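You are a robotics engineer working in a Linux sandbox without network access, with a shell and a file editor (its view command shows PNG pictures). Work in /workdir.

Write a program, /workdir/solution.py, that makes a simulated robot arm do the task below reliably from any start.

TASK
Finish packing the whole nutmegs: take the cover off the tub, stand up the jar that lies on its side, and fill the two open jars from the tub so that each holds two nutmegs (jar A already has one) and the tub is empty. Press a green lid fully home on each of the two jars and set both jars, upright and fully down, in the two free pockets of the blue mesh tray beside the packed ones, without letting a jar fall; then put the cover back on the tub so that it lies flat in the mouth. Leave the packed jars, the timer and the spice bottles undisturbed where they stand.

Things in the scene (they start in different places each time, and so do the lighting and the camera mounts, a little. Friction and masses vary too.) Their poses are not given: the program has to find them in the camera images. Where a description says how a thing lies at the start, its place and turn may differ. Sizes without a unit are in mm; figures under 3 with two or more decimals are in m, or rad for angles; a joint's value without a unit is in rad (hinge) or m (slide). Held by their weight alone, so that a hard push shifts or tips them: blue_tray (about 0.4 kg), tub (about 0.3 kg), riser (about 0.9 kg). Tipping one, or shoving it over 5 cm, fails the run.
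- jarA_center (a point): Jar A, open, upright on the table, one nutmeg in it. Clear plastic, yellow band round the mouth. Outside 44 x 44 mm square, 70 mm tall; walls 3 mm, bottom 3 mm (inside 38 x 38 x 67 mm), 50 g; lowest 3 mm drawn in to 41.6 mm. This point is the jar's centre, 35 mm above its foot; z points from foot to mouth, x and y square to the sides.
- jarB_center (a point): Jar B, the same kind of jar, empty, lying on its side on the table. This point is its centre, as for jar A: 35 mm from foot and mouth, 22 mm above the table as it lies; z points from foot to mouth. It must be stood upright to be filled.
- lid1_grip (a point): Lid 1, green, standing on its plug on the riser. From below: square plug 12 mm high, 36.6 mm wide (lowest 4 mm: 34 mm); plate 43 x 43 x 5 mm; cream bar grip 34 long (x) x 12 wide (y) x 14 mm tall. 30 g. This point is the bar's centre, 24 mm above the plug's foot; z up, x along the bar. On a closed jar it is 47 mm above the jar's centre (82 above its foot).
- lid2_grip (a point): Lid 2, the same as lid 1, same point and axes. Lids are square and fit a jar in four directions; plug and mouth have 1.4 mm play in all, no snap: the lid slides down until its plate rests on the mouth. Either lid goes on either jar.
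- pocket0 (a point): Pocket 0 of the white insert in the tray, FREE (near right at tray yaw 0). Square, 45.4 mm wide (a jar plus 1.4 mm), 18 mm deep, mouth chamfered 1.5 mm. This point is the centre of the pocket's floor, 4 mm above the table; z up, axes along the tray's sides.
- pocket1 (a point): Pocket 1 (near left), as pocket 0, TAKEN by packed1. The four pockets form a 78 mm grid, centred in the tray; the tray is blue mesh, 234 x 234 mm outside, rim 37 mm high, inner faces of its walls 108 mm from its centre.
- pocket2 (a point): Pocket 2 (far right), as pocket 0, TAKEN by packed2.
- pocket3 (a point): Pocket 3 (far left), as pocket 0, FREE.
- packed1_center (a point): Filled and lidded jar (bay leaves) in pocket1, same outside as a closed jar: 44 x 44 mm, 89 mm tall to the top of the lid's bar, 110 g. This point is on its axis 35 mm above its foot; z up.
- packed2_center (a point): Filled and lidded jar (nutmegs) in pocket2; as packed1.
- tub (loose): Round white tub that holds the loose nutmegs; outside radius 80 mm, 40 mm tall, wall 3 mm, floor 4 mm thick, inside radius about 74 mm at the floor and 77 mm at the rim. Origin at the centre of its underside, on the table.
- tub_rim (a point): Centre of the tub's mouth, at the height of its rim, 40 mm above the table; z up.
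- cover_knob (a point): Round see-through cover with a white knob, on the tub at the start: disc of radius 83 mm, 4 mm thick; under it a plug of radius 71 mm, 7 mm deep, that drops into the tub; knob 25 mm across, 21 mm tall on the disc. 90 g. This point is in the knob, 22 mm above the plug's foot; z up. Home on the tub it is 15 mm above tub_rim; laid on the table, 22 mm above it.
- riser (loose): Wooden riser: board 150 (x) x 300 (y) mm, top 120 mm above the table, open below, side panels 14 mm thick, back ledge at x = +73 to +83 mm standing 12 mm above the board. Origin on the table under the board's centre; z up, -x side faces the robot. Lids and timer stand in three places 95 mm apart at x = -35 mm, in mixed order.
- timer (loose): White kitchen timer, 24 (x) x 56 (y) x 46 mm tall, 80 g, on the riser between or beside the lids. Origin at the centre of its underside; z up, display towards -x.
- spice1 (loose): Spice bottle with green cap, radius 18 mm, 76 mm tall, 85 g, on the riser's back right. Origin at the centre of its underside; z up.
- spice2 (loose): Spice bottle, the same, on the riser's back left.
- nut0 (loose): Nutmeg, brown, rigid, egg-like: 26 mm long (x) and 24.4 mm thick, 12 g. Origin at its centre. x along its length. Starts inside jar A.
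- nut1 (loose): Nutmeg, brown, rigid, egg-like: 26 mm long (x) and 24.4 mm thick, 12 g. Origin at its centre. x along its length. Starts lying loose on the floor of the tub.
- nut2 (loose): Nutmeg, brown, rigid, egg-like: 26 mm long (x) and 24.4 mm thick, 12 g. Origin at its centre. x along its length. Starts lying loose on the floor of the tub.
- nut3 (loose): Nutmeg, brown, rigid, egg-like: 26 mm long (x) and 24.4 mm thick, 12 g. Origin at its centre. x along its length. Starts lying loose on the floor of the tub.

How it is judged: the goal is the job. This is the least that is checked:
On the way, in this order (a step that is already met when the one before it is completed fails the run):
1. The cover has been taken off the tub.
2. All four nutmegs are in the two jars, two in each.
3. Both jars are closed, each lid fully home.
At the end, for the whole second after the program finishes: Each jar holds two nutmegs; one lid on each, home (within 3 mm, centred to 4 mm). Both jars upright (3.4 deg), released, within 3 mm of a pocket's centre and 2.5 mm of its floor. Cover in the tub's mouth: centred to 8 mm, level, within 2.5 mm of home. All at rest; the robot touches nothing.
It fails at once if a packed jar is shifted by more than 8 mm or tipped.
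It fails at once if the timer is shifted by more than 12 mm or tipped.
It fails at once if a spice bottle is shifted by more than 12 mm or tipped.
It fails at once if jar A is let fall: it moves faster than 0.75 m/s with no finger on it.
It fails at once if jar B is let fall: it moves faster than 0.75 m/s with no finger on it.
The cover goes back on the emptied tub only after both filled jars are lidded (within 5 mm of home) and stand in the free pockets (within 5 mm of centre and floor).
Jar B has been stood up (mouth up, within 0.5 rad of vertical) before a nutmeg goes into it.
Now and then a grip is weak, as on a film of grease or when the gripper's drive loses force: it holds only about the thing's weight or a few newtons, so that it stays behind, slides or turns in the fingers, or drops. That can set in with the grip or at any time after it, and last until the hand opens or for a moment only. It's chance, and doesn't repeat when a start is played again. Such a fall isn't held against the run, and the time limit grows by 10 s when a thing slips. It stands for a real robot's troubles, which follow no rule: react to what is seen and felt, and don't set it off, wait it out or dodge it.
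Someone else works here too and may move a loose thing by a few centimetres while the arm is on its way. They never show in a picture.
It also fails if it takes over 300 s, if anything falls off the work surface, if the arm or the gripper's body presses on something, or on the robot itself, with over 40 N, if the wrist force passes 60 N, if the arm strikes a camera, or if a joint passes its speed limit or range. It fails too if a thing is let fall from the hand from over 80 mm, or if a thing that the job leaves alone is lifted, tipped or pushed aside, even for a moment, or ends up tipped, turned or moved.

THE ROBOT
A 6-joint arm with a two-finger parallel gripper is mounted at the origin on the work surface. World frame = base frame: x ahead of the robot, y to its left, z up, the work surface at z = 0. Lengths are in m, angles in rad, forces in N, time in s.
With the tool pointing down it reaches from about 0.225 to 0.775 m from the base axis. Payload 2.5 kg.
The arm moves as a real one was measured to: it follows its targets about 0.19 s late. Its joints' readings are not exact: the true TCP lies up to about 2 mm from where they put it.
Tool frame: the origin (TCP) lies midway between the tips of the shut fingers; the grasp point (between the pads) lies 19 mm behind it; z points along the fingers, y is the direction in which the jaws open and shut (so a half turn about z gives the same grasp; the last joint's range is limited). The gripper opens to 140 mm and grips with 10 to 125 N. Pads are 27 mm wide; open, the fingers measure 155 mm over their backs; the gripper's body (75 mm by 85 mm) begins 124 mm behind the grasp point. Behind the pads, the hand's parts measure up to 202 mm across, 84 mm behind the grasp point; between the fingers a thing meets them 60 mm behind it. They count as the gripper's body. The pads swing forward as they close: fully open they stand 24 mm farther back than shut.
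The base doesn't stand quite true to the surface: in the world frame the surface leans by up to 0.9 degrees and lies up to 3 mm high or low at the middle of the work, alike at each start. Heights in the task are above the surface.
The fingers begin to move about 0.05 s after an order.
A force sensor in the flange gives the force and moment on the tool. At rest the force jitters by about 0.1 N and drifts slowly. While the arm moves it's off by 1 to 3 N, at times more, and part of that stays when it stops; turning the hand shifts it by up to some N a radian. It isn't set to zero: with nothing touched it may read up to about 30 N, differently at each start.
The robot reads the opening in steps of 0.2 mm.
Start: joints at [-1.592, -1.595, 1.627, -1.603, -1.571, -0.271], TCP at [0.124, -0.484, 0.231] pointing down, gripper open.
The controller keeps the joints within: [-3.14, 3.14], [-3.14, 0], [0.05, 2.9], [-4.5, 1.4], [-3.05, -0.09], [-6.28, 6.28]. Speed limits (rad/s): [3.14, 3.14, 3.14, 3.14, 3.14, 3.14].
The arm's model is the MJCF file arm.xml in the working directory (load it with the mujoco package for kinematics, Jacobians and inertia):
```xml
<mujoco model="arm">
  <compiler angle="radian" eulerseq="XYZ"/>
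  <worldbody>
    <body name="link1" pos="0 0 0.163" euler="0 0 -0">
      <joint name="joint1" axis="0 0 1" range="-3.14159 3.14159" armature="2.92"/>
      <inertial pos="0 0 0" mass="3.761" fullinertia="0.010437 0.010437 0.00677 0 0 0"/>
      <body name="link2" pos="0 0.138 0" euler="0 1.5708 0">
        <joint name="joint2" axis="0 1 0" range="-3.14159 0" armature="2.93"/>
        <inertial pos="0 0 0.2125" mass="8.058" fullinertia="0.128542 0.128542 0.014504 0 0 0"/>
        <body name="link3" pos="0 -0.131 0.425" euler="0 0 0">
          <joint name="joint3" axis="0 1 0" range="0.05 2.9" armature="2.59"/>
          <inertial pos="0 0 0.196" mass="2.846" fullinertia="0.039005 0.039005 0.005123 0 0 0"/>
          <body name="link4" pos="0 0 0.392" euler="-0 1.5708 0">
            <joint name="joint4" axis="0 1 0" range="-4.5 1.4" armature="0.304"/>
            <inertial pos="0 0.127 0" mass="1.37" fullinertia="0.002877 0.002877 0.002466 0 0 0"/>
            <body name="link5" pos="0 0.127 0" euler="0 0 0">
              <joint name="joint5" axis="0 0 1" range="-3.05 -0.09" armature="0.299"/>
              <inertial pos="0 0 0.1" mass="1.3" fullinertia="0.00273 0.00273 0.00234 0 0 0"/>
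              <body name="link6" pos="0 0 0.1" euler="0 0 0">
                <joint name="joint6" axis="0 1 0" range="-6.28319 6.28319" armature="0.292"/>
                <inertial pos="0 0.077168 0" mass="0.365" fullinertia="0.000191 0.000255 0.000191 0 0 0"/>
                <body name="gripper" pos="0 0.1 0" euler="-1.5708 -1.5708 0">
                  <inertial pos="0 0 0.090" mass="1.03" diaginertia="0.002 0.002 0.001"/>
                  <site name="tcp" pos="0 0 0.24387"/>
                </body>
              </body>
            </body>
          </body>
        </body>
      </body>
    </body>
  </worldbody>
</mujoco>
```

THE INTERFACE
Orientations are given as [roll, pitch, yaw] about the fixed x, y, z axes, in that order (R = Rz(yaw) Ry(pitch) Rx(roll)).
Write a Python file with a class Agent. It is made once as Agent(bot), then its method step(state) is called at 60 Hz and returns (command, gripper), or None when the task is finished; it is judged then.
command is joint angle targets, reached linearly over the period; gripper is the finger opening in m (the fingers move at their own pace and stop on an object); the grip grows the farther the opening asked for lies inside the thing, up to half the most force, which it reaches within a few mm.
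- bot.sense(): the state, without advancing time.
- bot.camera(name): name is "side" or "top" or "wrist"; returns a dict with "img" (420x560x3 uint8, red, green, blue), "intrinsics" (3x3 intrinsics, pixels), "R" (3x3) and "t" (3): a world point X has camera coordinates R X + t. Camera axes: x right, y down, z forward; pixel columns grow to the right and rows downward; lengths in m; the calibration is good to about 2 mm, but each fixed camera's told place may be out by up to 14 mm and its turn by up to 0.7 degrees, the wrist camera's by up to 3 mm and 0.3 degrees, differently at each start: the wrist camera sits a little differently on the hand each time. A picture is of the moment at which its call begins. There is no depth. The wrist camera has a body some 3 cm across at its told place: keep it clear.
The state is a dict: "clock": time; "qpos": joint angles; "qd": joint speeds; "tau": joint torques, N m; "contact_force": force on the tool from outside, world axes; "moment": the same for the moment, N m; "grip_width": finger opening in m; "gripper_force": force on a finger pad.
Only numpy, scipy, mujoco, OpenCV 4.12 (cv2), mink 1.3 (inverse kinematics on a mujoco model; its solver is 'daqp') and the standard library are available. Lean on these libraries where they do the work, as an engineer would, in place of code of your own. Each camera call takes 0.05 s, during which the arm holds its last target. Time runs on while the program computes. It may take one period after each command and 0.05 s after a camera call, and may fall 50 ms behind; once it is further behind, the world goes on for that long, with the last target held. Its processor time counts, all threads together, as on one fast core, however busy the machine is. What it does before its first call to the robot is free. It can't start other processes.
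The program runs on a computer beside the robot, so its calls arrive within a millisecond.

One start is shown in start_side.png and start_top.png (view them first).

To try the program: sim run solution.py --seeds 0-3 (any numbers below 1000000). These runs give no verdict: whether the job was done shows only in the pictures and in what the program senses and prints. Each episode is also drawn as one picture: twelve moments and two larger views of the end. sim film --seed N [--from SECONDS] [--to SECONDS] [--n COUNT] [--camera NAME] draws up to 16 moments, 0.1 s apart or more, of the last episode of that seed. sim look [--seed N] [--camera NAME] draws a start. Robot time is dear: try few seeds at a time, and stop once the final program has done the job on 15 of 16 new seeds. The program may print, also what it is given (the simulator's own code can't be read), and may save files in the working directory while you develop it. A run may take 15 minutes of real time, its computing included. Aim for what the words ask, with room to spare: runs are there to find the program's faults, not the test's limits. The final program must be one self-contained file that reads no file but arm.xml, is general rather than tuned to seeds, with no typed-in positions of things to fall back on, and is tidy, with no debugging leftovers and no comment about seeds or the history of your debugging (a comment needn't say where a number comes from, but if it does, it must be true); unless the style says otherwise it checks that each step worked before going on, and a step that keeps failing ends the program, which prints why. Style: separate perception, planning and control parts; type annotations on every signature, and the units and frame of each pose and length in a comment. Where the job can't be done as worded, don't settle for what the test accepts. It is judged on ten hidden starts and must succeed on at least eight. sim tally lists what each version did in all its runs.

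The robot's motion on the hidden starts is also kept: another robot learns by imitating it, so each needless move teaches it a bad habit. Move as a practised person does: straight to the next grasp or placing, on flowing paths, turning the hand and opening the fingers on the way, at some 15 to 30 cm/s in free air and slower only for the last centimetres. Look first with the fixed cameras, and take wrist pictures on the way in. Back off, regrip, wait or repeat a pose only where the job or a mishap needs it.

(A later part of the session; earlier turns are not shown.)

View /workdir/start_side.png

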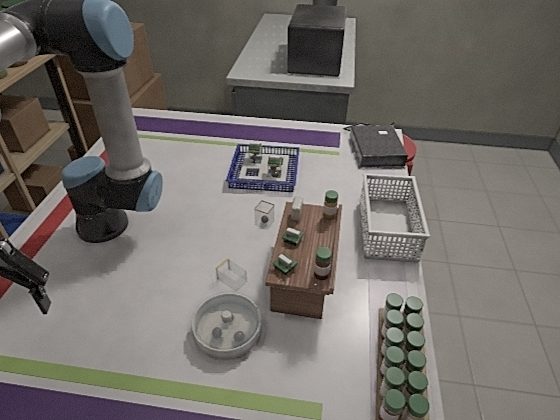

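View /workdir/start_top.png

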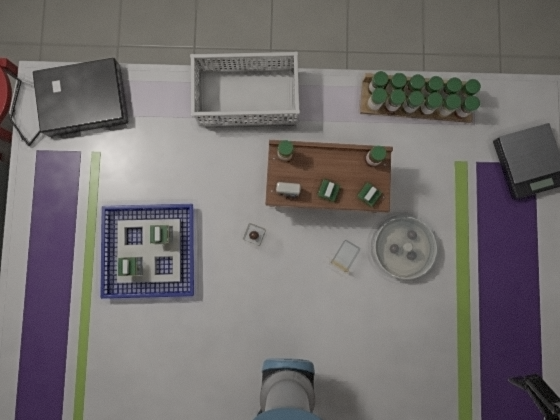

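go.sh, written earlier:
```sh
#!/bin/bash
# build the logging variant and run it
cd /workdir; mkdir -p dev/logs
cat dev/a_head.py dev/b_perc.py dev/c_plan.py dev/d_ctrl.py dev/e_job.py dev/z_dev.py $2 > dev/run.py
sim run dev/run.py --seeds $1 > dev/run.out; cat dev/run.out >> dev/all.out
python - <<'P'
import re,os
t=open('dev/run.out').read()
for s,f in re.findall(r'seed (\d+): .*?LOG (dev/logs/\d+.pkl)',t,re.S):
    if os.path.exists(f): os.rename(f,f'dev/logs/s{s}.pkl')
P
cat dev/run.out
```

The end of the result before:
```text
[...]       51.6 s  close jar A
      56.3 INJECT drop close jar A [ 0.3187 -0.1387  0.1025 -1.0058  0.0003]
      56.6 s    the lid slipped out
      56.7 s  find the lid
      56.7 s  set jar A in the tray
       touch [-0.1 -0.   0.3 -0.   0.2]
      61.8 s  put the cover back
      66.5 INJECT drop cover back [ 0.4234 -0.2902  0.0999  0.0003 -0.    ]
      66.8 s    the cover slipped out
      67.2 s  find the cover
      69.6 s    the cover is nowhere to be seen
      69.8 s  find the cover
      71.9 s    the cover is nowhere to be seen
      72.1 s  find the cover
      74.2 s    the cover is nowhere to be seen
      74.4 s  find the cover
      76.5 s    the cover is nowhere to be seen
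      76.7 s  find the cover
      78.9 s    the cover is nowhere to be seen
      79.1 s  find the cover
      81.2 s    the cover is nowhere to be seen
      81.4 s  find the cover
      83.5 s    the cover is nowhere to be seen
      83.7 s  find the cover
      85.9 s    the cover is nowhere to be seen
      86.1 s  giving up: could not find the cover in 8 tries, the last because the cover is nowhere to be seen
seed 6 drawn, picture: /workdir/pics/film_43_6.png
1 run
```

```bash
cd /workdir/dev; wc -l *.py; cat go.sh; cat a_head.py b_perc.py
```

```bash
cd /workdir/dev; cat c_plan.py d_ctrl.py
```

```bash
cd /workdir/dev; head -c 29000 e_job.py
```

```bash
cd /workdir/dev; tail -c +29001 e_job.py; cat z_dev.py lg.py inj_base.py injA.py
```

```text
   164 a_head.py
   841 b_perc.py
   363 c_plan.py
    14 col.py
    42 core.py
    94 d_ctrl.py
   544 e_job.py
    14 f.py
    25 injA.py
    18 inj_base.py
    48 lg.py
     6 mont.py
    13 p0.py
    67 p1.py
    47 p2.py
    52 p3.py
    55 p4.py
    19 probe.py
  2056 run.py
    12 t1.py
    12 t10.py
    36 t11.py
    16 t12.py
    15 t13.py
    38 t14.py
     7 t2.py
    18 t3.py
    22 t4.py
    16 t5.py
     6 t6.py
    19 t7.py
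    10 t8.py
    20 t9.py
    22 tl.py
    25 z_dev.py
  4776 total
#!/bin/bash
# build the logging variant and run it
cd /workdir; mkdir -p dev/logs
cat dev/a_head.py dev/b_perc.py dev/c_plan.py dev/d_ctrl.py dev/e_job.py dev/z_dev.py $2 > dev/run.py
sim run dev/run.py --seeds $1 > dev/run.out; cat dev/run.out >> dev/all.out
python - <<'P'
import re,os
t=open('dev/run.out').read()
for s,f in re.findall(r'seed (\d+): .*?LOG (dev/logs/\d+.pkl)',t,re.S):
    if os.path.exists(f): os.rename(f,f'dev/logs/s{s}.pkl')
P
cat dev/run.out
"""Packs the nutmegs: uncover the tub, stand the lying jar, fill, lid and tray both jars, cover the tub.

Parts: geometry, perception (pictures -> poses), planning (poses -> clear paths),
control (paths -> joint targets) and the job, which checks each step before the next.

Units are m, rad, N and s. A pose is the array (x, y, z, yaw, tilt), turned by Rz(yaw) Ry(tilt),
and is in the table frame unless its comment says otherwise.
  table frame: the base frame laid onto the work surface, which is z = 0.
  hand frame:  origin at the TCP, x towards the wrist camera, y along the jaws' travel,
               z back along the fingers. At tilt 0 the fingers point straight down.
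"""
from __future__ import annotations

from collections import Counter, deque
from collections.abc import Callable, Generator, Iterable, Sequence
from copy import copy
from dataclasses import dataclass, field
from functools import cached_property
from itertools import product
from typing import Any

import cv2
import mink
import mujoco
import numpy as np
from scipy.optimize import least_squares, linear_sum_assignment
from scipy.spatial.transform import Rotation

cv2.setNumThreads(1)

Array = np.ndarray
Pose = np.ndarray  # (x, y, z, yaw, tilt): m and rad
Steps = Generator[None, None, Any]  # a behaviour: yields once per control period

# ======================================================================================
# Geometry
# ======================================================================================

X, Y, Z, YAW, TILT = range(5)
QUARTER = np.pi / 2

# Sizes, m. Origins: jar and nutmeg at the centre, lid and cover at the plug's foot,
# tub, tray and riser on the table under their centres.
JAR_SIDE, JAR_HEIGHT = 0.044, 0.070
BAND_HALF, BAND_Z = 0.0223, 0.031  # middle line of the yellow band, jar frame
LID_SIDE, LID_PLUG, LID_PLATE_TOP, LID_TOP = 0.043, 0.012, 0.017, 0.031
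BAR_LENGTH, BAR_WIDTH = 0.034, 0.012
NUT_RADIUS = 0.0125
TUB_RADIUS, TUB_INNER, TUB_HEIGHT, TUB_FLOOR = 0.080, 0.074, 0.040, 0.004
COVER_RADIUS, COVER_PLUG, COVER_DISC_TOP, COVER_TOP, KNOB_RADIUS = 0.083, 0.007, 0.011, 0.032, 0.0125
TRAY_SIDE, TRAY_HEIGHT, INSERT_SIDE, INSERT_TOP = 0.234, 0.037, 0.160, 0.022
POCKET_SIDE, POCKET_FLOOR, POCKET_CHAMFER = 0.0454, 0.004, 0.0015
FREE_POCKETS = ((-0.039, -0.039), (0.039, 0.039))  # x, y in the tray frame
TAKEN_POCKETS = ((-0.039, 0.039), (0.039, -0.039))
PACKED_HEIGHT = 0.089
RISER_FRONT, RISER_BACK, RISER_WIDTH, RISER_HEIGHT = -0.075, 0.083, 0.300, 0.120
RISER_PLACES = ((-0.035, -0.095), (-0.035, 0.0), (-0.035, 0.095))  # x, y in the riser frame
TIMER_HEIGHT, SPICE_HEIGHT = 0.046, 0.076
PAD_WIDTH, PAD_THICKNESS, PAD_LENGTH, MAX_OPENING = 0.027, 0.0075, 0.065, 0.140

NEAREST, FARTHEST = 0.25, 0.76  # reach from the base axis with the hand pointing down

# The work surface in the base frame, z = height + slope . (x, y), measured by touching it.
SURFACE_HEIGHT, SURFACE_SLOPE = -0.0040, (0.0116, 0.0054)


def pose(x: float = 0.0, y: float = 0.0, z: float = 0.0, yaw: float = 0.0, tilt: float = 0.0) -> Pose:
    return np.array([x, y, z, yaw, tilt], dtype=float)


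def matrix(p: Pose) -> Array:
    """The 4x4 transform of a pose."""
    cy, sy, ct, st = np.cos(p[YAW]), np.sin(p[YAW]), np.cos(p[TILT]), np.sin(p[TILT])
    return np.array([[cy * ct, -sy, cy * st, p[X]], [sy * ct, cy, sy * st, p[Y]], [-st, 0.0, ct, p[Z]], [0, 0, 0, 1]])


def wrap(angle: float, period: float = 2 * np.pi) -> float:
    """The angle (rad) brought within half a period of zero."""
    return (angle + period / 2) % period - period / 2


def pose_of(transform: Array, near_yaw: float = 0.0) -> Pose:
    """The pose of a transform whose y axis is about level, with its yaw nearest `near_yaw`."""
    yaw = np.arctan2(-transform[0, 1], transform[1, 1])
    tilt = np.arctan2(-transform[2, 0], transform[2, 2])
    return pose(*transform[:3, 3], near_yaw + wrap(yaw - near_yaw), tilt)


def compose(outer: Pose, inner: Pose) -> Pose:
    """`inner`, given in the frame of `outer`, in the frame that `outer` is given in."""
    return pose_of(matrix(outer) @ matrix(inner), outer[YAW] + inner[YAW])


def relative(outer: Pose, thing: Pose) -> Pose:
    """`thing` in the frame of `outer`."""
    return pose_of(np.linalg.inv(matrix(outer)) @ matrix(thing))


def hand_for(goal: Pose, held: Pose) -> Pose:
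    """The hand pose that brings a thing, at `held` in the hand frame, to `goal`."""
    return pose_of(matrix(goal) @ np.linalg.inv(matrix(held)), goal[YAW] - held[YAW])


def turned(p: Pose, near_yaw: float, period: float) -> Pose:
    """The same thing, which repeats every `period` of yaw, with its yaw nearest `near_yaw`."""
    return pose(*p[:3], near_yaw + wrap(p[YAW] - near_yaw, period), p[TILT])


def apply(transform: Array, points: Array) -> Array:
    return points @ transform[:3, :3].T + transform[:3, 3]


def apart(a: Array, b: Array) -> float:
    """Level distance between two poses or points, m."""
    return float(np.hypot(a[X] - b[X], a[Y] - b[Y]))


def box_corners(low: Sequence[float], high: Sequence[float]) -> Array:
    return np.array(list(product(*zip(low, high))))


def prism(side: float, bottom: float, top: float) -> Array:
    """Corners (m) of an upright square prism round the z axis."""
    return box_corners((-side / 2, -side / 2, bottom), (side / 2, side / 2, top))


def circle(radius: float, z: float, count: int = 32) -> Array:
    angle = np.linspace(0, 2 * np.pi, count, endpoint=False)
    return np.c_[radius * np.cos(angle), radius * np.sin(angle), np.full(count, z)]


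def square(half: float, z: float) -> Array:
    return np.array([[half, half, z], [-half, half, z], [-half, -half, z], [half, -half, z]])


def surface_in_base() -> Array:
    """The 4x4 transform from the table frame to the base frame."""
    transform = np.eye(4)
    transform[:3, :3] = Rotation.from_rotvec([SURFACE_SLOPE[1], -SURFACE_SLOPE[0], 0.0]).as_matrix()
    transform[2, 3] = SURFACE_HEIGHT
    return transform


BASE_FROM_TABLE = surface_in_base()
TABLE_FROM_BASE = np.linalg.inv(BASE_FROM_TABLE)
HAND_FROM_TOOL = np.diag([1.0, -1.0, -1.0, 1.0])  # its own inverse


def pad_setback(opening: float) -> float:
    """How far (m) the pad tips stand behind the TCP: they swing on 100 mm links, 24 mm when fully open."""
    link, shut = 0.1, -0.049
    return link * (np.cos(shut) - np.sqrt(1 - (opening / 2 / link + np.sin(shut)) ** 2))


def finger_boxes(opening: float) -> list[tuple[Array, Array]]:
    """Low and high corners (m, hand frame) of boxes round pad, joint and knuckle of each finger."""
    y, z = opening / 2, pad_setback(opening)
    left = [((-PAD_WIDTH / 2, y, z), (PAD_WIDTH / 2, y + PAD_THICKNESS, z + PAD_LENGTH)),
            ((-0.018, y, z + 0.062), (0.018, y + 0.031, z + 0.105)),
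            ((-0.019, 0.010, z + 0.105), (0.019, max(0.064, y + 0.031), 0.190))]
    right = [((low[0], -high[1], low[2]), (high[0], -low[1], high[2])) for low, high in left]
    return [(np.array(low), np.array(high)) for low, high in left + right]


# ======================================================================================
# Perception
# ======================================================================================

class View:
    """One picture with its camera. Colour maps run from about 0 (absent) to 1 (plainly there)."""

    def __init__(self, image: Array, intrinsics: Array, camera: Array) -> None:
        self.image = image
        self.intrinsics = intrinsics
        self.camera = camera  # 4x4, camera frame -> the frame that poses are measured in
        self.projection = intrinsics @ np.linalg.inv(camera)[:3]
        self.visible = np.ones(image.shape[:2], np.float32)

    def rebase(self, transform: Array) -> None:
        """Changes the frame that poses are measured in; the 4x4 transform leads from the old to the new."""
        self.camera = transform @ self.camera
        self.projection = self.projection @ np.linalg.inv(transform)

    def project(self, points: Array) -> Array:
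        """Pixels of points (m)."""
        rays = points @ self.projection[:, :3].T + self.projection[:, 3]
        return rays[..., :2] / np.maximum(rays[..., 2:], 1e-3)

    def hide(self, points: Array) -> None:
        """Disregards what lies behind the convex hull of the points (m)."""
        cv2.fillConvexPoly(self.visible, self._hull(points), 0.0)

    def _hull(self, points: Array) -> Array:
        return cv2.convexHull(np.clip(self.project(points), -5000, 5000).round().astype(np.int32))

    def confine(self, points: Array) -> None:
        """Disregards all but what lies within the convex hull of the points (m)."""
        self.visible *= cv2.fillConvexPoly(np.zeros_like(self.visible), self._hull(points), 1.0)

    def from_above(self, colour: str, centre: Array, z: float, cells: int, step: float, floor: float = 0.0) -> Array:
        """A colour map, held between `floor` and 1, on the level plane at height z: rows along x, columns along y, `step` m apart,
        reaching `cells` steps to each side of `centre`."""
        plane = np.array([[0, step, centre[X] - cells * step], [step, 0, centre[Y] - cells * step], [0, 0, z], [0, 0, 1]])
        layer = np.clip(getattr(self, colour), floor, 1) * self.visible
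        return cv2.warpPerspective(layer, self.projection @ plane, (2 * cells + 1,) * 2,
                                   flags=cv2.INTER_LINEAR | cv2.WARP_INVERSE_MAP)

    def fresh(self) -> View:
        """A copy in which more can be hidden."""
        other = copy(self)
        other.visible = self.visible.copy()
        return other

    def sees(self, points: Array) -> float:
        """The share of the points (m) that are in the picture and not hidden."""
        return float(sample(self.visible, self.project(points)[None]).mean())

    @cached_property
    def balanced(self) -> Array:
        """The picture scaled so that the table's grey is 1 in each channel."""
        few = self.image[::8, ::8].reshape(-1, 3).astype(np.float32)
        high, low = few.max(axis=1), few.min(axis=1)
        grey = few[(high - low < 0.15 * high) & (high > 70)]
        white = np.median(grey / grey[:, 1:2], axis=0) * np.median(grey[:, 1]) if len(grey) else np.full(3, 150.0)
        return cv2.transform(self.image.astype(np.float32), np.diag(1 / white))

    @cached_property
    def light(self) -> Array:
        return cv2.transform(self.balanced, np.full((1, 3), 1 / 3))

    @cached_property
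    def dark(self) -> Array:
        return 1 - self.light

    @cached_property
    def crest(self) -> Array:
        """Thin lines that are brighter than both their sides."""
        level = cv2.GaussianBlur(np.log(self.light + 0.1), (3, 3), 0.8)
        return np.minimum(cv2.morphologyEx(level, cv2.MORPH_TOPHAT, np.ones((9, 9))) / 0.1, 1.5)

    @cached_property
    def chroma(self) -> list[Array]:
        scale = 1 / (self.light + 0.17)
        return [channel * scale for channel in cv2.split(self.balanced)]

    @cached_property
    def yellow(self) -> Array:
        """Thin yellow lines; wider yellowish areas are taken off."""
        r, g, b = self.chroma
        raw = cv2.GaussianBlur(g - b - np.maximum(0.5 * (r - g), 4 * (g - r)), (3, 3), 0.6)
        return cv2.morphologyEx(np.maximum(raw, 0), cv2.MORPH_TOPHAT, np.ones((15, 15))) / 0.05

    @cached_property
    def brown(self) -> Array:
        r, g, b = self.chroma
        return np.minimum(r - g, r - b) / 0.11

    @cached_property
    def green(self) -> Array:
        r, g, _ = self.chroma
        return (g - r) / 0.15

    @cached_property
    def blue(self) -> Array:
        r, g, b = self.chroma
        return (b - g - 2.5 * np.abs(r - g)) / 0.25

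    @cached_property
    def tint(self) -> Array:
        """The faint blue-green of clear plastic."""
        r, g, b = self.chroma
        return np.clip(cv2.GaussianBlur(g + b - 2 * r, (5, 5), 1.0) / 0.05, -1.5, 2.5)

    @cached_property
    def contour(self) -> Array:
        """Steps in brightness, in proportion to the brightness."""
        level = np.log(self.light + 0.1)
        return np.minimum(cv2.magnitude(cv2.Sobel(level, -1, 1, 0), cv2.Sobel(level, -1, 0, 1)) / 0.4, 1)


def sample(layer: Array, pixels: Array) -> Array:
    """The layer's values at a 2-D array of pixels; 0 outside the picture."""
    return cv2.remap(layer, pixels.astype(np.float32), None, cv2.INTER_LINEAR)


# ---- Coarse search: a template is slid and turned over the picture as seen from above ----

Region = Callable[[Array, Array], Array]  # x, y (m, the thing's level frame) -> inside or not


@dataclass(frozen=True)
class Mark:
    """A region, at height z (m) above a thing's origin, that has more of a colour than its surround."""
    colour: str
    z: float
    inside: Region
    around: Region
    weight: float = 1.0
    floor: float = 0.0  # values of the colour below this count as this


def rectangle(length: float, width: float, at_x: float = 0.0, at_y: float = 0.0) -> Region:
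    return lambda x, y: (np.abs(x - at_x) <= length / 2) & (np.abs(y - at_y) <= width / 2)


def disc(radius: float) -> Region:
    return lambda x, y: np.hypot(x, y) <= radius


def without(whole: Region, *holes: Region) -> Region:
    return lambda x, y: whole(x, y) & ~np.any([hole(x, y) for hole in holes], axis=0)


def square_region(side: float, at_x: float = 0.0, at_y: float = 0.0) -> Region:
    return rectangle(side, side, at_x, at_y)


class Template:
    """A thing's marks, drawn `step` m to a cell out to `size` m from its origin, at `turns` yaws
    over the `period` (rad) after which it looks the same."""

    def __init__(self, marks: Sequence[Mark], size: float, step: float, least_score: float,
                 period: float = 2 * np.pi, turns: int = 1) -> None:
        self.marks, self.step, self.least_score, self.period = marks, step, least_score, period
        self.cells = int(np.ceil(size / step))
        self.yaws = np.arange(turns) * period / turns
        self.kernels = [[self._kernel(mark, yaw) for mark in marks] for yaw in self.yaws]
< truncated lines 376-768 >
... raise Mishap(f"{len(lids)} lids are seen on the riser, not two")
    timer = next(place for place, found in zip(places, on_places) if not found)
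    scene = Scene(Thing("tray", tray), Thing("riser", riser), Thing("timer", timer),
                  Thing("tub", pose()), Thing("cover", pose()), [], lids, [])

    scene.hide_furniture(top)
    top.confine(circle(FARTHEST, 0.0))
    scene.tub.pose = first_match("tub", TUB, top, [WORK_CENTRE], 0.4)
    scene.cover.pose = compose(scene.tub.pose, COVER_HOME)
    scene.nuts = [Thing("nutmeg", scene.tub.pose + pose(z=TUB_FLOOR + NUT_RADIUS), lost=True) for _ in range(3)]
    top.hide(apply(matrix(scene.tub.pose), circle(COVER_RADIUS + 0.005, TUB_HEIGHT)))

    nut = first_match("nutmeg in jar A", NUT, top, [WORK_CENTRE + pose(z=NUT_RADIUS)], 0.35)
    outline = JAR_FROM_ABOVE.search(top, at(nut, STANDING), 0.01)
    scene.jars.append(Jar("jar A", outline[0] if outline else at(nut, STANDING), nuts=1))
    top.hide(apply(matrix(scene.jars[0].pose), JAR_CORNERS))
    bands = densest(top, "yellow", JAR_SIDE, 0.04, 6)
    scene.jars.append(Jar("jar B", first_match("lying jar", LYING_JAR, top, [at(b, LYING) for b in bands], 0.045)))
    return scene


class Cameras:
    """Takes pictures and corrects the cameras' told places."""

    def __init__(self, bot: Any) -> None:
        self.bot = bot
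        self.told_mount = self.mount = np.eye(4)  # wrist camera -> hand frame, as told and as measured
        self.top_shift = np.zeros(3)  # m, table frame: what the overhead camera's told place lacks

    def _take(self, name: str) -> tuple[Array, Array, Array]:
        """Image, intrinsics and the told 4x4 transform from the camera to the table frame."""
        picture = self.bot.camera(name)
        from_base = np.eye(4)
        from_base[:3, :3], from_base[:3, 3] = picture["R"], picture["t"]
        return picture["img"], picture["intrinsics"], TABLE_FROM_BASE @ np.linalg.inv(from_base)

    def calibrate_wrist(self, hand: Array) -> None:
        """Measures how the wrist camera sits from the fully open pads. `hand`: 4x4, hand -> table frame."""
        image, intrinsics, camera = self._take("wrist")
        self.told_mount = np.linalg.inv(hand) @ camera
        seen = fit(View(image, intrinsics, self.told_mount), pose(), pad_edges,
                   pose(0.004, 0.004, 0.003, 0.006), (14, 8, 4, 2))
        if seen is None:
            raise Mishap("the wrist camera does not see the pads")
        self.mount = np.linalg.inv(matrix(seen)) @ self.told_mount

    def top(self) -> View:
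        image, intrinsics, camera = self._take("top")
        camera[:3, 3] += self.top_shift
        return View(image, intrinsics, camera)

    def wrist(self, opening: float) -> tuple[View, Array]:
        """A view in the hand frame with the fingers (`opening` m apart) hidden, and the 4x4
        transform from the hand to the table frame at that moment."""
        image, intrinsics, camera = self._take("wrist")
        view = View(image, intrinsics, self.mount)
        for low, high in finger_boxes(opening):
            view.hide(box_corners(low - 0.001, high + 0.001))
        return view, camera @ np.linalg.inv(self.told_mount)


def in_hand(view: View, thing: Thing, held: Pose) -> Pose | None:
    """How a lid or jar, last known at `held`, now sits in the fingers; None if that can't be made out.
    The view and both poses are in the hand frame. Differences too small to tell are left out."""
    if isinstance(thing, Jar) and abs(held[TILT]) > 0.1:
        pivot = pose(z=0.02)
        for turn in np.radians([0, 15, -15, 30, -30, 45, -45, 60, -60]):
            start = compose(pivot + pose(tilt=turn), held - pivot)
            seen = fit(view, start, held_jar_edges, pose(0.005, 0.0, 0.005, 0.0, 0.2), (10, 4, 2))
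            if seen is not None:
                return held if np.all(np.abs(seen - held) < pose(0.008, 1, 0.008, 1, 0.15)) else seen
        return None
    edges, blur = lid_edges, 1.0
    if isinstance(thing, Jar):
        edges, blur = (held_lid_edges, 0.1) if thing.closed else (held_jar_edges, 1.0)
    for slide, reaches in ((0.0, (3, 2)), (0.010, (8, 3, 2)), (0.025, (8, 3, 2))):
        seen = fit(view, held - pose(z=slide), edges, pose(z=0.01), reaches, blur)
        if seen is not None:
            return held if abs(seen[Z] - held[Z]) < 0.004 else seen
    return None


def band_offset(view: View, held: Pose) -> float:
    """How much farther towards the camera (m) than at `held` an upright jar in the hand stands, going
    by the near side of its band. The view and the pose are in the hand frame."""
    near_side = Edges(loop(square(BAND_HALF, BAND_Z))[3:], "yellow", "ridge", contrast=0.35)
    points, normals, pixels, _ = match_edges(view, held, near_side, 3)
    if len(points) < 6:
        return 0.0
    here, beyond = (view.project(apply(matrix(held + pose(x)), points)) for x in (0.0, 0.001))
    return 0.001 * float(np.median(((pixels - here) * normals).sum(axis=1) / ((beyond - here) * normals).sum(axis=1)))


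class Tracker:
    """Keeps the scene up to date from views. Each `see_` method says whether it saw the thing
    within `reach` (m) of where it was."""

    REACH = 0.055  # m: someone may have moved a thing by a few centimetres

    def __init__(self, cameras: Cameras) -> None:
        self.cameras = cameras
        self.scene = survey(cameras.top())
        self.aligned = False  # whether the overhead camera has been set against the wrist camera

    def align(self, error: Pose) -> None:
        """Corrects the overhead camera, and the things known only from it, by a level error (m)."""
        scene, shift = self.scene, pose(error[X], error[Y])
        self.cameras.top_shift += shift[:3]
        for thing in (scene.tray, scene.riser, scene.timer, *scene.jars, *scene.lids):
            thing.pose = thing.pose + shift
        self.aligned = True

    def see_open_tub(self, top: View) -> None:
        """Aligns the overhead camera again, in case the tub had been moved, and finds the nutmegs."""
        tub = self.scene.tub.pose
        for found in TUB.template.search(top, tub, self.REACH):
            self.align(tub - found)
            top.rebase(matrix(tub - found))
        self.see_nuts(top, tub, TUB_INNER - NUT_RADIUS)

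    @staticmethod
    def note(thing: Thing, found: Pose | None) -> bool:
        if found is not None:
            thing.pose, thing.lost = found, False
        return found is not None

    def see_tray(self, view: View, reach: float = 0.035, turn: float = 0.08) -> bool:
        view = view.fresh()
        self.scene.hide_jars(view)
        return self.note(self.scene.tray, TRAY.find(view, self.scene.tray.pose, reach, turn))

    def see_tub(self, view: View) -> bool:
        scene, before = self.scene, self.scene.tub.pose
        if not self.note(scene.tub, TUB.find(view, before, self.REACH)):
            return False
        shift = scene.tub.pose - before
        if not self.aligned:
            self.align(shift)
        for thing in (*scene.nuts, scene.cover):
            if apart(thing.pose, before) < TUB_INNER and (thing is scene.cover or apart(shift, pose()) > 0.004):
                thing.pose = thing.pose + shift
        return True

    def see_cover(self, view: View, reach: float = REACH) -> bool:
        scene, cover = self.scene, self.scene.cover
        if scene.cover_home and not cover.lost:
            return self.see_tub(view)
        rough = COVER.template.search(view, cover.pose, reach) if cover.lost else [cover.pose]
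        for guess in rough:
            for _ in range(2):  # how it rests depends on where it is, and the other way round
                guess = scene.cover_at(guess)
                found = COVER.find(view, guess, 0.02 if cover.lost else reach)
                if found is None or abs(scene.cover_at(found)[Z] - guess[Z]) < 0.003:
                    break
                guess = found
            return self.note(cover, None if found is None else scene.cover_at(found))
        return False

    def see_lid(self, view: View, lid: Thing, reach: float = REACH) -> bool:
        view = view.fresh()
        self.scene.hide_jars(view, self.scene.jar_under(lid.pose, 0.03))
        for other in self.scene.lids:
            if other is not lid:
                view.hide(apply(matrix(other.pose), prism(LID_SIDE + 0.006, LID_PLUG, LID_TOP)))
        return self.note(lid, LID.find(view, lid.pose, reach))

    def see_jar(self, view: View, jar: Jar, reach: float = REACH) -> bool:
        view = view.fresh()
        self.scene.hide_jars(view, jar)
        if jar.lying:
            return self.note(jar, LYING_JAR.find(view, faced(jar.pose, 1, jar.pose[YAW]), reach))
        if not jar.closed:
            return self.note(jar, STANDING_JAR.find(view, pose(*jar.pose[:4]), reach))
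        lid = LID.find(view, pose(*jar.pose[:4]) + LID_HOME, reach)
        if lid is not None and not jar.lost and apart(lid, jar.pose) < 0.0015:
            return True  # the lid has play, so it tells the jar's place no better than it is known
        return self.note(jar, None if lid is None else lid - LID_HOME)

    def loose_nuts(self, view: View, centre: Array, reach: float) -> list[Pose]:
        """The nutmegs in full view, in no jar, within `reach` (m) of `centre`."""
        scene, view, eye, nuts = self.scene, view.fresh(), view.camera[:3, 3], []
        scene.hide_furniture(view)
        scene.hide_jars(view)
        for p in NUT.template.search(view, pose(*centre[:2], NUT_RADIUS), reach, spacing=0.02):
            p[:3] += (eye - p[:3]) * scene.floor_at(p) / (eye[Z] - p[Z])
            if apart(p, centre) < reach + 0.005 and apart(p, pose()) < FARTHEST and self.in_view(view, p):
                nuts.append(p)
        return nuts

    @staticmethod
    def in_view(view: View, nut: Pose) -> bool:
        return view.sees(nut[:3] + circle(NUT_RADIUS, 0.0, 16)) > 0.9

    def see_nuts(self, view: View, centre: Array, reach: float) -> list[Thing]:
        """Pairs the nutmegs seen with those known or lost, and returns the latter."""
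        found = self.loose_nuts(view, centre, reach)
        known = [nut for nut in self.scene.nuts if nut.lost or self.in_view(view, nut.pose)]
        costs = np.array([[0.05 if nut.lost else apart(nut.pose, p) for p in found] for nut in known])
        pairs = zip(*linear_sum_assignment(costs.reshape(len(known), len(found))))
        return [known[i] for i, j in pairs if costs[i, j] < 0.07 and self.note(known[i], found[j])]

    def see_nut(self, view: View, nut: Thing) -> bool:
        tub = self.scene.tub
        if apart(nut.pose, tub.pose) > TUB_INNER:
            return nut in self.see_nuts(view, nut.pose, self.REACH)
        self.see_tub(view)
        return nut in self.see_nuts(view, tub.pose, TUB_INNER - NUT_RADIUS)

    def nut_went_in(self, view: View, jar: Jar) -> bool:
        """Whether brown shows in the jar and no unaccounted nutmeg lies beside it."""
        floor = view.project(apply(matrix(jar.pose), np.vstack([circle(r, -0.015, 8) for r in (0.004, 0.009, 0.014)])))
        beside = [p for p in self.loose_nuts(view, jar.pose, 0.06) if all(apart(p, nut.pose) > 0.02 for nut in self.scene.nuts)]
        self.last_brown = np.mean(sample(view.brown, floor[None]) > 0.25)  #DEV
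        return np.mean(sample(view.brown, floor[None]) > 0.25) > 0.12 and not beside

    def see_lost(self, view: View, thing: Thing, reach: float) -> bool:
        """Looks for a thing that has fallen or strayed, in the ways in which it may now lie."""
        scene = self.scene
        if isinstance(thing, Jar):
            return self._see_lost_jar(view, thing, reach)
        if thing is scene.cover:
            return self.see_cover(view, reach)
        if thing is scene.tub:
            return self.note(thing, TUB.find(view, thing.pose, reach))
        if thing is scene.tray:
            return self.see_tray(view, 0.06, 0.3)
        if thing.name == "lid":
            return self._see_lost_lid(view, thing, reach)
        for jar in scene.jars:
            self.see_jar(view, jar)
        return thing in self.see_nuts(view, thing.pose, reach)

    def _see_lost_lid(self, view: View, lid: Thing, reach: float) -> bool:
        scene, guess = self.scene, lid.pose

        def resting(p: Pose) -> Pose:
            jar = scene.jar_under(p, 0.02)
            return pose(p[X], p[Y], JAR_HEIGHT - 0.002 if jar else scene.floor_at(p), p[YAW])

        jar = scene.jar_under(guess, 0.02)
        if jar and (found := LID.find(view, jar.pose + LID_HOME, 0.004)) is not None and apart(found, jar.pose) < 0.0014:
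            scene.lids.remove(lid)
            jar.closed, lid.lost = True, False
            return True
        for z in dict.fromkeys((resting(guess)[Z], 0.0, RISER_HEIGHT)):
            lid.pose = pose(guess[X], guess[Y], z, guess[YAW])
            if self.see_lid(view, lid, reach) and abs(resting(lid.pose)[Z] - z) < 0.03:
                lid.pose = resting(lid.pose)
                if self.see_lid(view, lid, 0.02):
                    return True
        lid.pose, lid.lost = guess, True
        return False

    def _see_lost_jar(self, view: View, jar: Jar, reach: float) -> bool:
        scene, guess, was_closed = self.scene, jar.pose, jar.closed
        upright = pose(guess[X], guess[Y], scene.floor_at(guess) + JAR_HEIGHT / 2, guess[YAW])
        for jar.pose, jar.closed in ((upright, was_closed), (upright, False), (at(guess, LYING), False)):
            if self.see_jar(view, jar, reach) and (not jar.closed or self.is_on_jar(view, jar)):
                break
        else:
            jar.pose, jar.closed, jar.lost = guess, was_closed, True
            return False
        if jar.closed:
            jar.pose[Z] = scene.floor_at(jar.pose) + JAR_HEIGHT / 2
            self.see_jar(view, jar, 0.015)
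            jar.pocket = scene.pocket_at(jar.pose)
        elif was_closed:
            plate = view.project(apply(matrix(jar.pose), square(LID_SIDE / 2, JAR_HEIGHT / 2 + 0.003)) * 0.5
                                 + np.roll(apply(matrix(jar.pose), square(LID_SIDE / 2, JAR_HEIGHT / 2 + 0.003)), 1, axis=0) * 0.5)
            jar.closed = bool(sample(view.green, plate[None]).max() > 0.7)
            if not jar.closed:
                scene.lids.append(Thing("lid", at(jar.pose, pose()), lost=True))
        if not jar.closed:
            for p in self.loose_nuts(view, jar.pose, 0.2):
                if jar.nuts and all(apart(p, nut.pose) > 0.02 for nut in scene.nuts):
                    jar.nuts -= 1
                    scene.nuts.append(Thing("nutmeg", p))
        return True

    @staticmethod
    def is_on_jar(view: View, jar: Jar) -> bool:
        """Whether the lid just seen is as large as it would look at the height of the jar's mouth."""
        seen = fit(view, jar.pose, closed_jar_edges, pose(0.02, 0.02, 0.05, 0.1), (4, 2))
        return seen is not None and abs(seen[Z] - jar.pose[Z]) < 0.04
```

```text
# ======================================================================================
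# Planning
# ======================================================================================

BOX, CYLINDER, SPHERE, CAPSULE = (int(getattr(mujoco.mjtGeom, f"mjGEOM_{name}"))
                                  for name in ("BOX", "CYLINDER", "SPHERE", "CAPSULE"))


@dataclass(frozen=True)
class Solid:
    shape: int
    size: Array  # m, as MuJoCo takes it
    half: Array  # m, half sides of the box round it
    frame: Array  # 4x4, its own centred frame -> the frame it is given in

    def moved(self, transform: Array) -> Solid:
        return Solid(self.shape, self.size, self.half, transform @ self.frame)


def box(p: Pose, low: Sequence[float], high: Sequence[float]) -> Solid:
    """The box between two corners (m) given in the frame of `p`."""
    half = (np.array(high) - low) / 2
    return Solid(BOX, half, half, matrix(p) @ matrix(pose(*(half + low))))


def block(p: Pose, side: float, bottom: float, top: float) -> Solid:
    return box(p, (-side / 2, -side / 2, bottom), (side / 2, side / 2, top))


def cylinder(p: Pose, radius: float, bottom: float, top: float) -> Solid:
    half = (top - bottom) / 2
    return Solid(CYLINDER, np.array([radius, half, 0]), np.array([radius, radius, half]),
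                 matrix(p) @ matrix(pose(z=bottom + half)))


def ball(centre: Sequence[float], radius: float) -> Solid:
    return Solid(SPHERE, np.array([radius, 0, 0]), np.full(3, radius), matrix(pose(*centre[:3])))


def capsule(a: Sequence[float], b: Sequence[float], radius: float) -> Solid:
    axis, frame = np.subtract(b, a), matrix(pose(*np.add(a, b) / 2))
    frame[:3, :3] = Rotation.align_vectors([axis], [[0, 0, 1]])[0].as_matrix()
    half = np.linalg.norm(axis) / 2
    return Solid(CAPSULE, np.array([radius, half, 0]), np.array([radius, radius, half + radius]), frame)


def solids_of(thing: Thing, p: Pose) -> list[Solid]:
    """What a thing takes up when it is at the pose `p`."""
    if isinstance(thing, Jar):
        return [block(p, JAR_SIDE, -JAR_HEIGHT / 2, (PACKED_HEIGHT if thing.closed else JAR_HEIGHT) - JAR_HEIGHT / 2)]
    match thing.name:
        case "nutmeg":
            return [ball(p, NUT_RADIUS)]
        case "lid":
            return [block(p, LID_SIDE, 0.0, LID_TOP)]
        case "cover":
            return [cylinder(p, COVER_RADIUS, 0.0, COVER_DISC_TOP), cylinder(p, KNOB_RADIUS, 0.0, COVER_TOP)]
        case "timer":
            return [box(p, (-0.018, -0.032, 0.0), (0.018, 0.032, TIMER_HEIGHT))]
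        case "tub":
            return [box(p + pose(yaw=yaw), (TUB_INNER, -0.016, 0.0), (TUB_RADIUS, 0.016, TUB_HEIGHT))
                    for yaw in np.arange(16) * np.pi / 8]
        case "riser":  # the second box is the row of spice bottles
            return [box(p, (RISER_FRONT, -RISER_WIDTH / 2, 0.0), (RISER_BACK, RISER_WIDTH / 2, RISER_HEIGHT)),
                    box(p, (0.015, -RISER_WIDTH / 2, 0.0), (RISER_BACK, RISER_WIDTH / 2, RISER_HEIGHT + SPICE_HEIGHT))]
        case _:  # the tray: walls, insert and the jars packed at the start
            edge = TRAY_SIDE / 2
            return [*(box(p + pose(yaw=k * QUARTER), (edge - 0.009, -edge, 0.0), (edge, edge, TRAY_HEIGHT)) for k in range(4)),
                    block(p, INSERT_SIDE, 0.0, INSERT_TOP),
                    *(block(compose(p, pose(*pocket, POCKET_FLOOR)), JAR_SIDE, 0.0, PACKED_HEIGHT) for pocket in TAKEN_POCKETS)]


def scene_solids(scene: Scene, *left_out: Thing | None) -> list[Solid]:
    return [solid for thing in scene.things() if thing not in left_out for solid in solids_of(thing, thing.pose)]


TABLE = block(pose(), 3.0, -0.1, 0.0)


def box_gap(turn: Array, shift: Array, half: Array, fixed_half: Array) -> Array:
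    """A lower bound (m) on the gap between turned and shifted boxes and fixed ones at the origin."""
    extent = (np.abs(turn) @ half[..., None])[..., 0]
    return np.linalg.norm(np.maximum(np.abs(shift) - extent - fixed_half, 0), axis=-1)


class Obstacles:
    """Distances from moving solids to a set of fixed ones, by MuJoCo's geometry."""

    FAR = 0.04  # m; gaps are not measured beyond this
    model = mujoco.MjModel.from_xml_string('<mujoco><worldbody><geom size="1"/><geom size="1"/></worldbody></mujoco>')
    data = mujoco.MjData(model)

    def __init__(self, solids: Sequence[Solid]) -> None:
        self.solids = solids
        self.inverses = np.linalg.inv(np.array([solid.frame for solid in solids]))[:, :3]
        self.halves = np.array([solid.half for solid in solids])

    def gaps(self, movers: Sequence[Solid], p: Pose | None = None) -> Array:
        """Each obstacle's gap (m) to the nearest mover. The movers are given in the frame of `p`, if any."""
        frames = np.array([mover.frame for mover in movers])
        frames = frames if p is None else matrix(p) @ frames
        halves = np.array([mover.half for mover in movers])[None]
        local = self.inverses[:, None] @ frames[None]
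        turn, shift = local[..., :3], local[..., 3]
        bounds = np.maximum(box_gap(turn, shift, halves, self.halves[:, None]),
                            box_gap(turn.swapaxes(-1, -2), (shift[..., None, :] @ turn)[..., 0, :], self.halves[:, None], halves))
        gaps = np.full(len(self.solids), self.FAR)
        for i, j in zip(*np.nonzero(bounds < self.FAR)):
            if bounds[i, j] < gaps[i]:
                self._set(0, self.solids[i], self.solids[i].frame)
                self._set(1, movers[j], frames[j])
                distance = mujoco.mj_geomDistance(self.model, self.data, 0, 1, self.FAR, None)
                # MuJoCo now and then gives 0 for boxes that are apart; the lower bound stands in then.
                gaps[i] = min(gaps[i], max(distance, bounds[i, j]) if bounds[i, j] else distance)
        return gaps

    def gap(self, movers: Sequence[Solid], p: Pose | None = None) -> float:
        return float(self.gaps(movers, p).min())

    def _set(self, geom: int, solid: Solid, frame: Array) -> None:
        self.model.geom_type[geom], self.model.geom_size[geom] = solid.shape, solid.size
        self.data.geom_xpos[geom], self.data.geom_xmat[geom] = frame[:3, 3], frame[:3, :3].ravel()


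class Robot:
    """The arm's kinematics and its bulk."""

    LINKS = {  # capsules round the links, m, in each link's frame
        "link1": [capsule((0, 0, -0.1), (0, 0, 0.02), 0.065)],
        "link2": [capsule((0, -0.1, 0), (0, 0.02, 0), 0.06), capsule((0, 0, 0), (0, 0, 0.4), 0.05)],
        "link3": [capsule((0, 0, 0), (0, 0, 0.39), 0.04)],
        "link4": [capsule((0, -0.02, 0), (0, 0.12, 0), 0.042)],
        "link5": [capsule((0, 0, -0.02), (0, 0, 0.1), 0.042), capsule((0, -0.02, 0.1), (0, 0.06, 0.1), 0.042)],
    }

    def __init__(self) -> None:
        self.model = mujoco.MjModel.from_xml_path("arm.xml")
        self.configuration = mink.Configuration(self.model)
        self.task = mink.FrameTask("tcp", "site", position_cost=1.0, orientation_cost=0.3)
        self.limits = [mink.ConfigurationLimit(self.model)]
        self.camera_place = np.zeros(3)  # m, hand frame

    def hand(self, joints: Array) -> Array:
        """The 4x4 transform from the hand to the table frame."""
        self.configuration.update(joints)
        tool = self.configuration.get_transform_frame_to_world("tcp", "site").as_matrix()
        return TABLE_FROM_BASE @ tool @ HAND_FROM_TOOL

    def joints(self, hand: Pose, start: Array, rounds: int) -> Array:
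        """Joint angles for a hand pose, solved from the angles `start`."""
        self.configuration.update(start)
        self.task.set_target(mink.SE3.from_matrix(BASE_FROM_TABLE @ matrix(hand) @ HAND_FROM_TOOL))
        for _ in range(rounds):
            change = mink.solve_ik(self.configuration, [self.task], 1.0, "daqp", damping=1e-5, limits=self.limits)
            self.configuration.integrate_inplace(change, 1.0)
        return self.configuration.q

    def hand_solids(self, opening: float) -> list[Solid]:
        """Fingers (`opening` m apart), gripper body and wrist camera, in the hand frame."""
        return [*(box(pose(), low, high) for low, high in finger_boxes(opening)),
                box(pose(), (-0.038, -0.043, 0.143), (0.038, 0.043, 0.244)), ball(self.camera_place, 0.022)]

    def arm_gap(self, hand: Pose, opening: float, obstacles: Obstacles) -> float:
        """The least gap (m) of the arm to itself and to the obstacles; negative if the pose is out of reach."""
        bearing = np.arctan2(hand[Y], hand[X]) - 0.3
        joints = self.joints(hand, np.array([bearing, -1.5, 2.0, -2.07 + hand[TILT] * np.cos(hand[YAW] - bearing),
                                             -QUARTER, wrap(bearing - hand[YAW])]), 7)
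        slack = np.minimum(joints - self.model.jnt_range[:, 0], self.model.jnt_range[:, 1] - joints)
        if slack.min() < 0.08 or np.abs(self.hand(joints) - matrix(hand)).max() > 0.002:
            return -1.0
        links = {}
        for name, solids in self.LINKS.items():
            frame = TABLE_FROM_BASE @ self.configuration.get_transform_frame_to_world(name, "body").as_matrix()
            links[name] = [solid.moved(frame) for solid in solids]
        gripper, wrist = [solid.moved(matrix(hand)) for solid in self.hand_solids(opening)], links["link4"] + links["link5"]
        return min(Obstacles(links["link1"] + links["link2"]).gap(wrist + gripper),
                   Obstacles(links["link3"]).gap(gripper), obstacles.gap(links["link3"] + wrist))


# ---- Paths ----

STRIDE = np.array([1.0, 1.0, 1.0, 0.14, 0.22])  # m of path per m and per rad: turning takes time too
UP = pose(z=1.0)


def stride(a: Pose, b: Pose) -> float:
    """The length (m) of the straight path between two poses."""
    return float(np.linalg.norm((a - b) * STRIDE))


def smoothstep(share: Array) -> Array:
    share = np.clip(share, 0, 1)
    return share * share * (3 - 2 * share)


class Path:
    """A line of hand poses, measured (m) by its length with turns counted in."""

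    def __init__(self, poses: Array) -> None:
        self.poses = poses
        self.marks = np.r_[0.0, np.cumsum(np.linalg.norm(np.diff(poses, axis=0) * STRIDE, axis=1))]
        self.length = float(self.marks[-1])

    def at(self, distance: float) -> Pose:
        return np.array([np.interp(distance, self.marks, column) for column in self.poses.T])

    def bent(self, begin: float, end: float, goal: Pose) -> Path:
        """The path from `begin` on, eased over to a new goal by the time it reaches `end`."""
        marks = np.unique(np.r_[np.linspace(begin, end, 12), self.marks[self.marks > begin]])
        poses = np.array([np.interp(marks, self.marks, column) for column in self.poses.T]).T
        return Path(poses + smoothstep((marks - begin) / (end - begin))[:, None] * (goal - self.poses[-1]))


def arch(start: Pose, goal: Pose, leave: float, enter: float, raised: Array) -> Path:
    """Straight up by `leave`, over in a curve whose two shoulders are `raised`, and straight down
    for the last `enter` (all m)."""
    first, last = start + leave * UP, goal + enter * UP
    span = apart(start, goal) + 1e-9
    bulge = min(0.03, 0.4 * np.linalg.norm((goal - start) * STRIDE * (1, 1, 0, 1, 1)))
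    corners = np.array([first[:3], last[:3]])
    corners[:, Z] += (bulge if leave else 0.0, bulge)
    if not leave and span < 0.05:  # nearly over the goal: no need to climb
        corners[1, Z] = max(last[Z], min(corners[:, Z]))
    corners[:, Z] += raised
    cut = (corners[1] - corners[0]) * min(0.5, 0.09 / span)
    u = np.linspace(0, 1, 16)[:, None]
    curve = np.vstack([(1 - u) ** 2 * a + 2 * u * (1 - u) * b + u ** 2 * c for a, b, c in
                       ((first[:3], corners[0], corners[0] + cut), (corners[1] - cut, corners[1], last[:3]))])
    along = np.r_[0.0, np.cumsum(np.linalg.norm(np.diff(curve, axis=0), axis=1) + 1e-9)]
    share = np.linspace(0, 1, 48)
    points = np.array([np.interp(share * along[-1], along, column) for column in curve.T]).T
    turns = start[3:] + (0.5 * share + 0.5 * smoothstep(share))[:, None] * (goal - start)[3:]
    return Path(np.vstack([start, np.c_[points, turns], goal]))


def shortfalls(path: Path, begin: float, end: float, movers: Sequence[Solid], obstacles: Obstacles) -> tuple[Array, Array]:
    """Poses along a stretch of the path, and by how much (m) each comes too near to anything. It should
    keep 15 mm away or, from what is nearer than that at the stretch's ends, about as far as it is there."""
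    poses = np.array([path.at(distance) for distance in np.linspace(begin, end, int(abs(end - begin) / 0.016) + 3)])
    gaps = np.array([obstacles.gaps(movers, p) for p in poses])
    return poses, (np.minimum(0.015, np.minimum(gaps[0], gaps[-1]) - 0.002) - gaps).max(axis=1)


def route(start: Pose, goal: Pose, leave: float, enter: float, movers: Sequence[Solid], obstacles: Obstacles) -> Path:
    """A low arch on which the movers (hand frame) pass clear of the obstacles."""
    raised, tried = np.zeros(2), []
    for attempt in range(10):
        path = arch(start, goal, leave, enter, raised)
        poses, lacks = shortfalls(path, leave, path.length - enter, movers, obstacles)
        if lacks.max() <= 0:
            return path
        tried.append((round(lacks.max(), 3), attempt, path))
        worst = poses[lacks.argmax()]
        nearness = np.array([apart(worst, goal), apart(worst, start)]) + 1e-3
        raised += (0.012 + min(lacks.max(), 0.03)) * nearness / nearness.max()
    lack, _, path = min(tried)
    if lack > 0.008:
        raise Mishap("there is no clear way")
    return path


# ---- Grasps and places ----

def clearest(choices: Iterable[tuple[float, Pose]], movers: Sequence[Solid], obstacles: Obstacles, wanted: float) -> Pose:
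    """Of hand poses, each with its cost, the cheapest that keeps the `wanted` gap (m), or else the clearest."""
    best, widest = None, 0.0
    for _, hand in sorted(choices, key=lambda choice: choice[0]):
        gap = obstacles.gap(movers, hand)
        if gap >= wanted:
            return hand
        if gap > widest:
            best, widest = hand, gap + 0.0005
    if best is None:
        raise Mishap("there is no room for the hand")
    return best


def turn_cost(hand: Pose, now: Pose) -> float:
    """The turn (rad) from `now`, with a leaning towards the camera facing away from the base."""
    return abs(hand[YAW] - now[YAW]) + 0.6 * abs(hand[YAW] - np.arctan2(hand[Y], hand[X]))


def hands_round(goal: Pose, held: Pose, period: float, now: Pose) -> list[tuple[float, Pose]]:
    """The hand poses, with their costs, that put a thing (at `held` in the hand frame) on `goal`,
    given that it may be turned by any multiple of `period` (rad)."""
    period = np.pi if abs(goal[TILT]) > 0.05 else period
    count, nearest = round(np.pi / period), round((now[YAW] - goal[YAW]) / period)
    hands = [hand_for(pose(*goal[:3], goal[YAW] + k * period, goal[TILT] * np.cos(k * period)), held)
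             for k in range(nearest - count, nearest + count + 1)]
    return [(turn_cost(hand, now), hand) for hand in hands]


def spots_round(centre: Array, reach: float, step: float) -> list[Pose]:
    """Places on the table within `reach` (m) of `centre`, `step` m apart, that the arm gets at with ease."""
    offsets = np.arange(-reach, reach + 1e-9, step)
    spots = [pose(centre[X] + dx, centre[Y] + dy) for dx, dy in product(offsets, offsets)]
    return [spot for spot in spots if NEAREST + 0.08 < apart(spot, pose()) < FARTHEST - 0.12]


def parking_spot(scene: Scene) -> Pose:
    """Where to lay the cover: near the tub, on the robot's side of it, and away from the jars."""
    obstacles = Obstacles(scene_solids(scene, scene.cover))
    spots = [spot for spot in spots_round(scene.tub.pose, 0.24, 0.02)
             if spot[X] < scene.tub.pose[X] - 0.08 and apart(spot, scene.tub.pose) > TUB_RADIUS + COVER_RADIUS + 0.035]
    costs = [apart(spot, scene.tub.pose) + max(0.0, 0.33 - min(apart(spot, jar.pose) for jar in scene.jars)) for spot in spots]
    return clearest(zip(costs, spots), solids_of(scene.cover, pose()), obstacles, 0.03)


def free_spot(scene: Scene, thing: Thing, near: Array, room: float, shunned: Array | None = None) -> Pose:
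    """The place on the table nearest to `near` with `room` (m) round it, the thing itself aside,
    and well away from the `shunned` place."""
    spots = [spot for spot in spots_round(near, 0.24, 0.02) if shunned is None or apart(spot, shunned) > 0.17]
    return clearest(((apart(spot, near), spot) for spot in spots), [cylinder(pose(), room, 0.0, JAR_HEIGHT)],
                    Obstacles(scene_solids(scene, thing)), 0.015)


JAR_OPENING = 0.060  # m, on the way in to a lying jar


def lying_grasp(lean: float, facing: int, along: float) -> Pose:
    """A lying jar's pose in the hand frame, for a hand that leans by `lean` (rad) towards its mouth and
    takes it `along` (m) that way from its centre, the camera on the side of its foot (`facing` 1) or mouth (-1)."""
    tilt = -facing * (QUARTER - lean)
    return pose(-along * np.sin(tilt), 0.0, 0.011 - along * np.cos(tilt), 0.0, tilt)


def standing_place(robot: Robot, scene: Scene, jar: Jar, grasp: Pose, held: Pose) -> Steps:
    """Returns the hand pose near `grasp` that stands the jar (at `held` in the hand frame) with
    room round it for the later steps, or None."""
    others = scene_solids(scene, jar)
    things, everything = Obstacles(others), Obstacles([*others, TABLE])
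    room, gripper = [cylinder(pose(), 0.05, 0.0, JAR_HEIGHT)], robot.hand_solids(JAR_OPENING)
    spots = [spot for spot in spots_round(jar.pose, 0.15, 0.03) if things.gap(room, spot) > 0.03]
    yield
    choices = sorted(product(spots, np.radians([0, 30, -30, 60, -60, 90, -90, 120, -120])),
                     key=lambda choice: apart(choice[0], jar.pose) + 0.08 * abs(choice[1]))
    for count, (spot, turn) in enumerate(choices[:400]):
        hand = hand_for(at(spot, STANDING) + pose(yaw=grasp[YAW] + turn), held)
        if things.gap(gripper, hand) > 0.02 and everything.gap(gripper, hand) > 0.008:
            halfway = (grasp + hand) / 2 + 0.05 * UP
            if all(robot.arm_gap(p, JAR_OPENING, everything) > 0.025 for p in (hand, halfway)):
                return hand
            yield
        elif count % 15 == 14:
            yield
    return None


def lying_grasp_plan(robot: Robot, scene: Scene, jar: Jar, now: Pose) -> Steps:
    """Returns a clear grasp of a lying jar from which it can be stood up, as the hand pose and the
    jar's pose in the hand frame, or None."""
    others = scene_solids(scene, jar)
    things, everything = Obstacles(others), Obstacles([*others, TABLE])
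    for facing, along, lean in product((1, -1), (0.005, -0.005), np.radians([33, 27, 22, 42, 55])):
        held = lying_grasp(lean, facing, along)
        hand = hand_for(faced(jar.pose, facing, now[YAW] / 2), held)
        if things.gap(robot.hand_solids(JAR_OPENING), hand) > 0.008 and all(
                robot.arm_gap(hand + rise * UP, JAR_OPENING, everything) > 0.03 for rise in (0.0, 0.08)):
            if (yield from standing_place(robot, scene, jar, hand, held)) is not None:
                return hand, held
    return None


# ======================================================================================
# Control
# ======================================================================================

PERIOD = 1 / 60  # s


class Arm:
    """Runs the hand along a path, slowing for its end, and feels what it meets."""

    CRUISE, LIFT, CREEP, TOUCH = 0.27, 0.07, 0.018, 0.007  # m/s: free air, trying a grip, in a fit, onto a seat
    SPEED_UP, SLOW_DOWN = 0.9, 0.4  # m/s^2
    LEAD = 0.10  # s by which the targets run ahead, against the arm's lag
    JOINT_SPEED = 2.4  # rad/s
    SMOOTHING = 8  # periods over which the targets are averaged

    def __init__(self, robot: Robot, state: dict[str, Any]) -> None:
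        self.robot = robot
        self.state = state
        self.joints = np.array(state["qpos"])  # the targets last sent
        self.opening = MAX_OPENING  # m, as ordered
        self.pace = self.CRUISE  # m/s, the most that is allowed just now
        self.hand = pose_of(robot.hand(self.joints))  # as measured
        self.forces: deque[Array] = deque(maxlen=18)  # N, world axes
        self.sense(state)
        self.halt()

    def sense(self, state: dict[str, Any]) -> None:
        self.state = state
        self.hand = pose_of(self.robot.hand(state["qpos"]), self.hand[YAW])
        self.forces.append(np.array(state["contact_force"]))

    @property
    def width(self) -> float:
        """The fingers' measured opening, m."""
        return self.state["grip_width"]

    @property
    def squeeze(self) -> float:
        """The force on a pad, N."""
        return self.state["gripper_force"]

    @property
    def push(self) -> Array:
        """The force (N, world axes) that has newly come on the tool; the sensor's slow drift drops out."""
        return self.forces[-1] - np.median(np.array(self.forces)[:8], axis=0)

    @property
    def remaining(self) -> float:
        return self.path.length - self.travelled

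    @property
    def lag(self) -> float:
        """How far (m of path) the hand is behind its aim."""
        return stride(self.hand, self.aim)

    @property
    def arrived(self) -> bool:
        return self.remaining <= 0 and self.lag < 0.001

    def halt(self) -> None:
        """Stops dead where the hand is, which also takes the pressure off a contact."""
        self.aim = self.smoothed = self.hand.copy()
        self.recent = deque([self.aim] * self.SMOOTHING, maxlen=self.SMOOTHING)
        self.speed = 0.0
        self.stop()

    def stop(self) -> None:
        """Comes to rest where the path has got to."""
        self.follow(Path(self.aim[None]))

    def follow(self, path: Path, creep: float = 0.0, touch: float = 0.0) -> None:
        """Takes up a path that starts at `aim`. Its last `creep` m go slowly and its last `touch` m slower still."""
        self.path, self.travelled, self.creep, self.touch = path, 0.0, creep, touch

    def command(self) -> tuple[Array, float]:
        """Advances by one period: the joint targets (rad) and the finger opening (m)."""
        stretches = [(0.0, 0.01)] + [(length, speed) for length, speed in
                                     ((self.creep, self.CREEP), (self.touch, self.TOUCH)) if length]
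        limit = min(np.sqrt(speed ** 2 + 2 * self.SLOW_DOWN * max(self.remaining - length, 0.0)) for length, speed in stretches)
        self.speed = min(self.speed + self.SPEED_UP * PERIOD, self.pace, limit) if self.remaining > 0 else 0.0
        self.travelled = min(self.travelled + self.speed * PERIOD, self.path.length)
        self.aim = self.path.at(self.travelled)

        self.recent.append(self.aim)
        before, self.smoothed = self.smoothed, np.mean(self.recent, axis=0)
        target = self.smoothed + (self.smoothed - before) * self.LEAD / PERIOD
        change = self.robot.joints(target, self.joints, 2) - self.joints
        excess = max(np.abs(change).max() / (self.JOINT_SPEED * PERIOD), 1.0)
        self.speed /= excess
        self.joints = self.joints + change / excess
        return self.joints.copy(), self.opening
```

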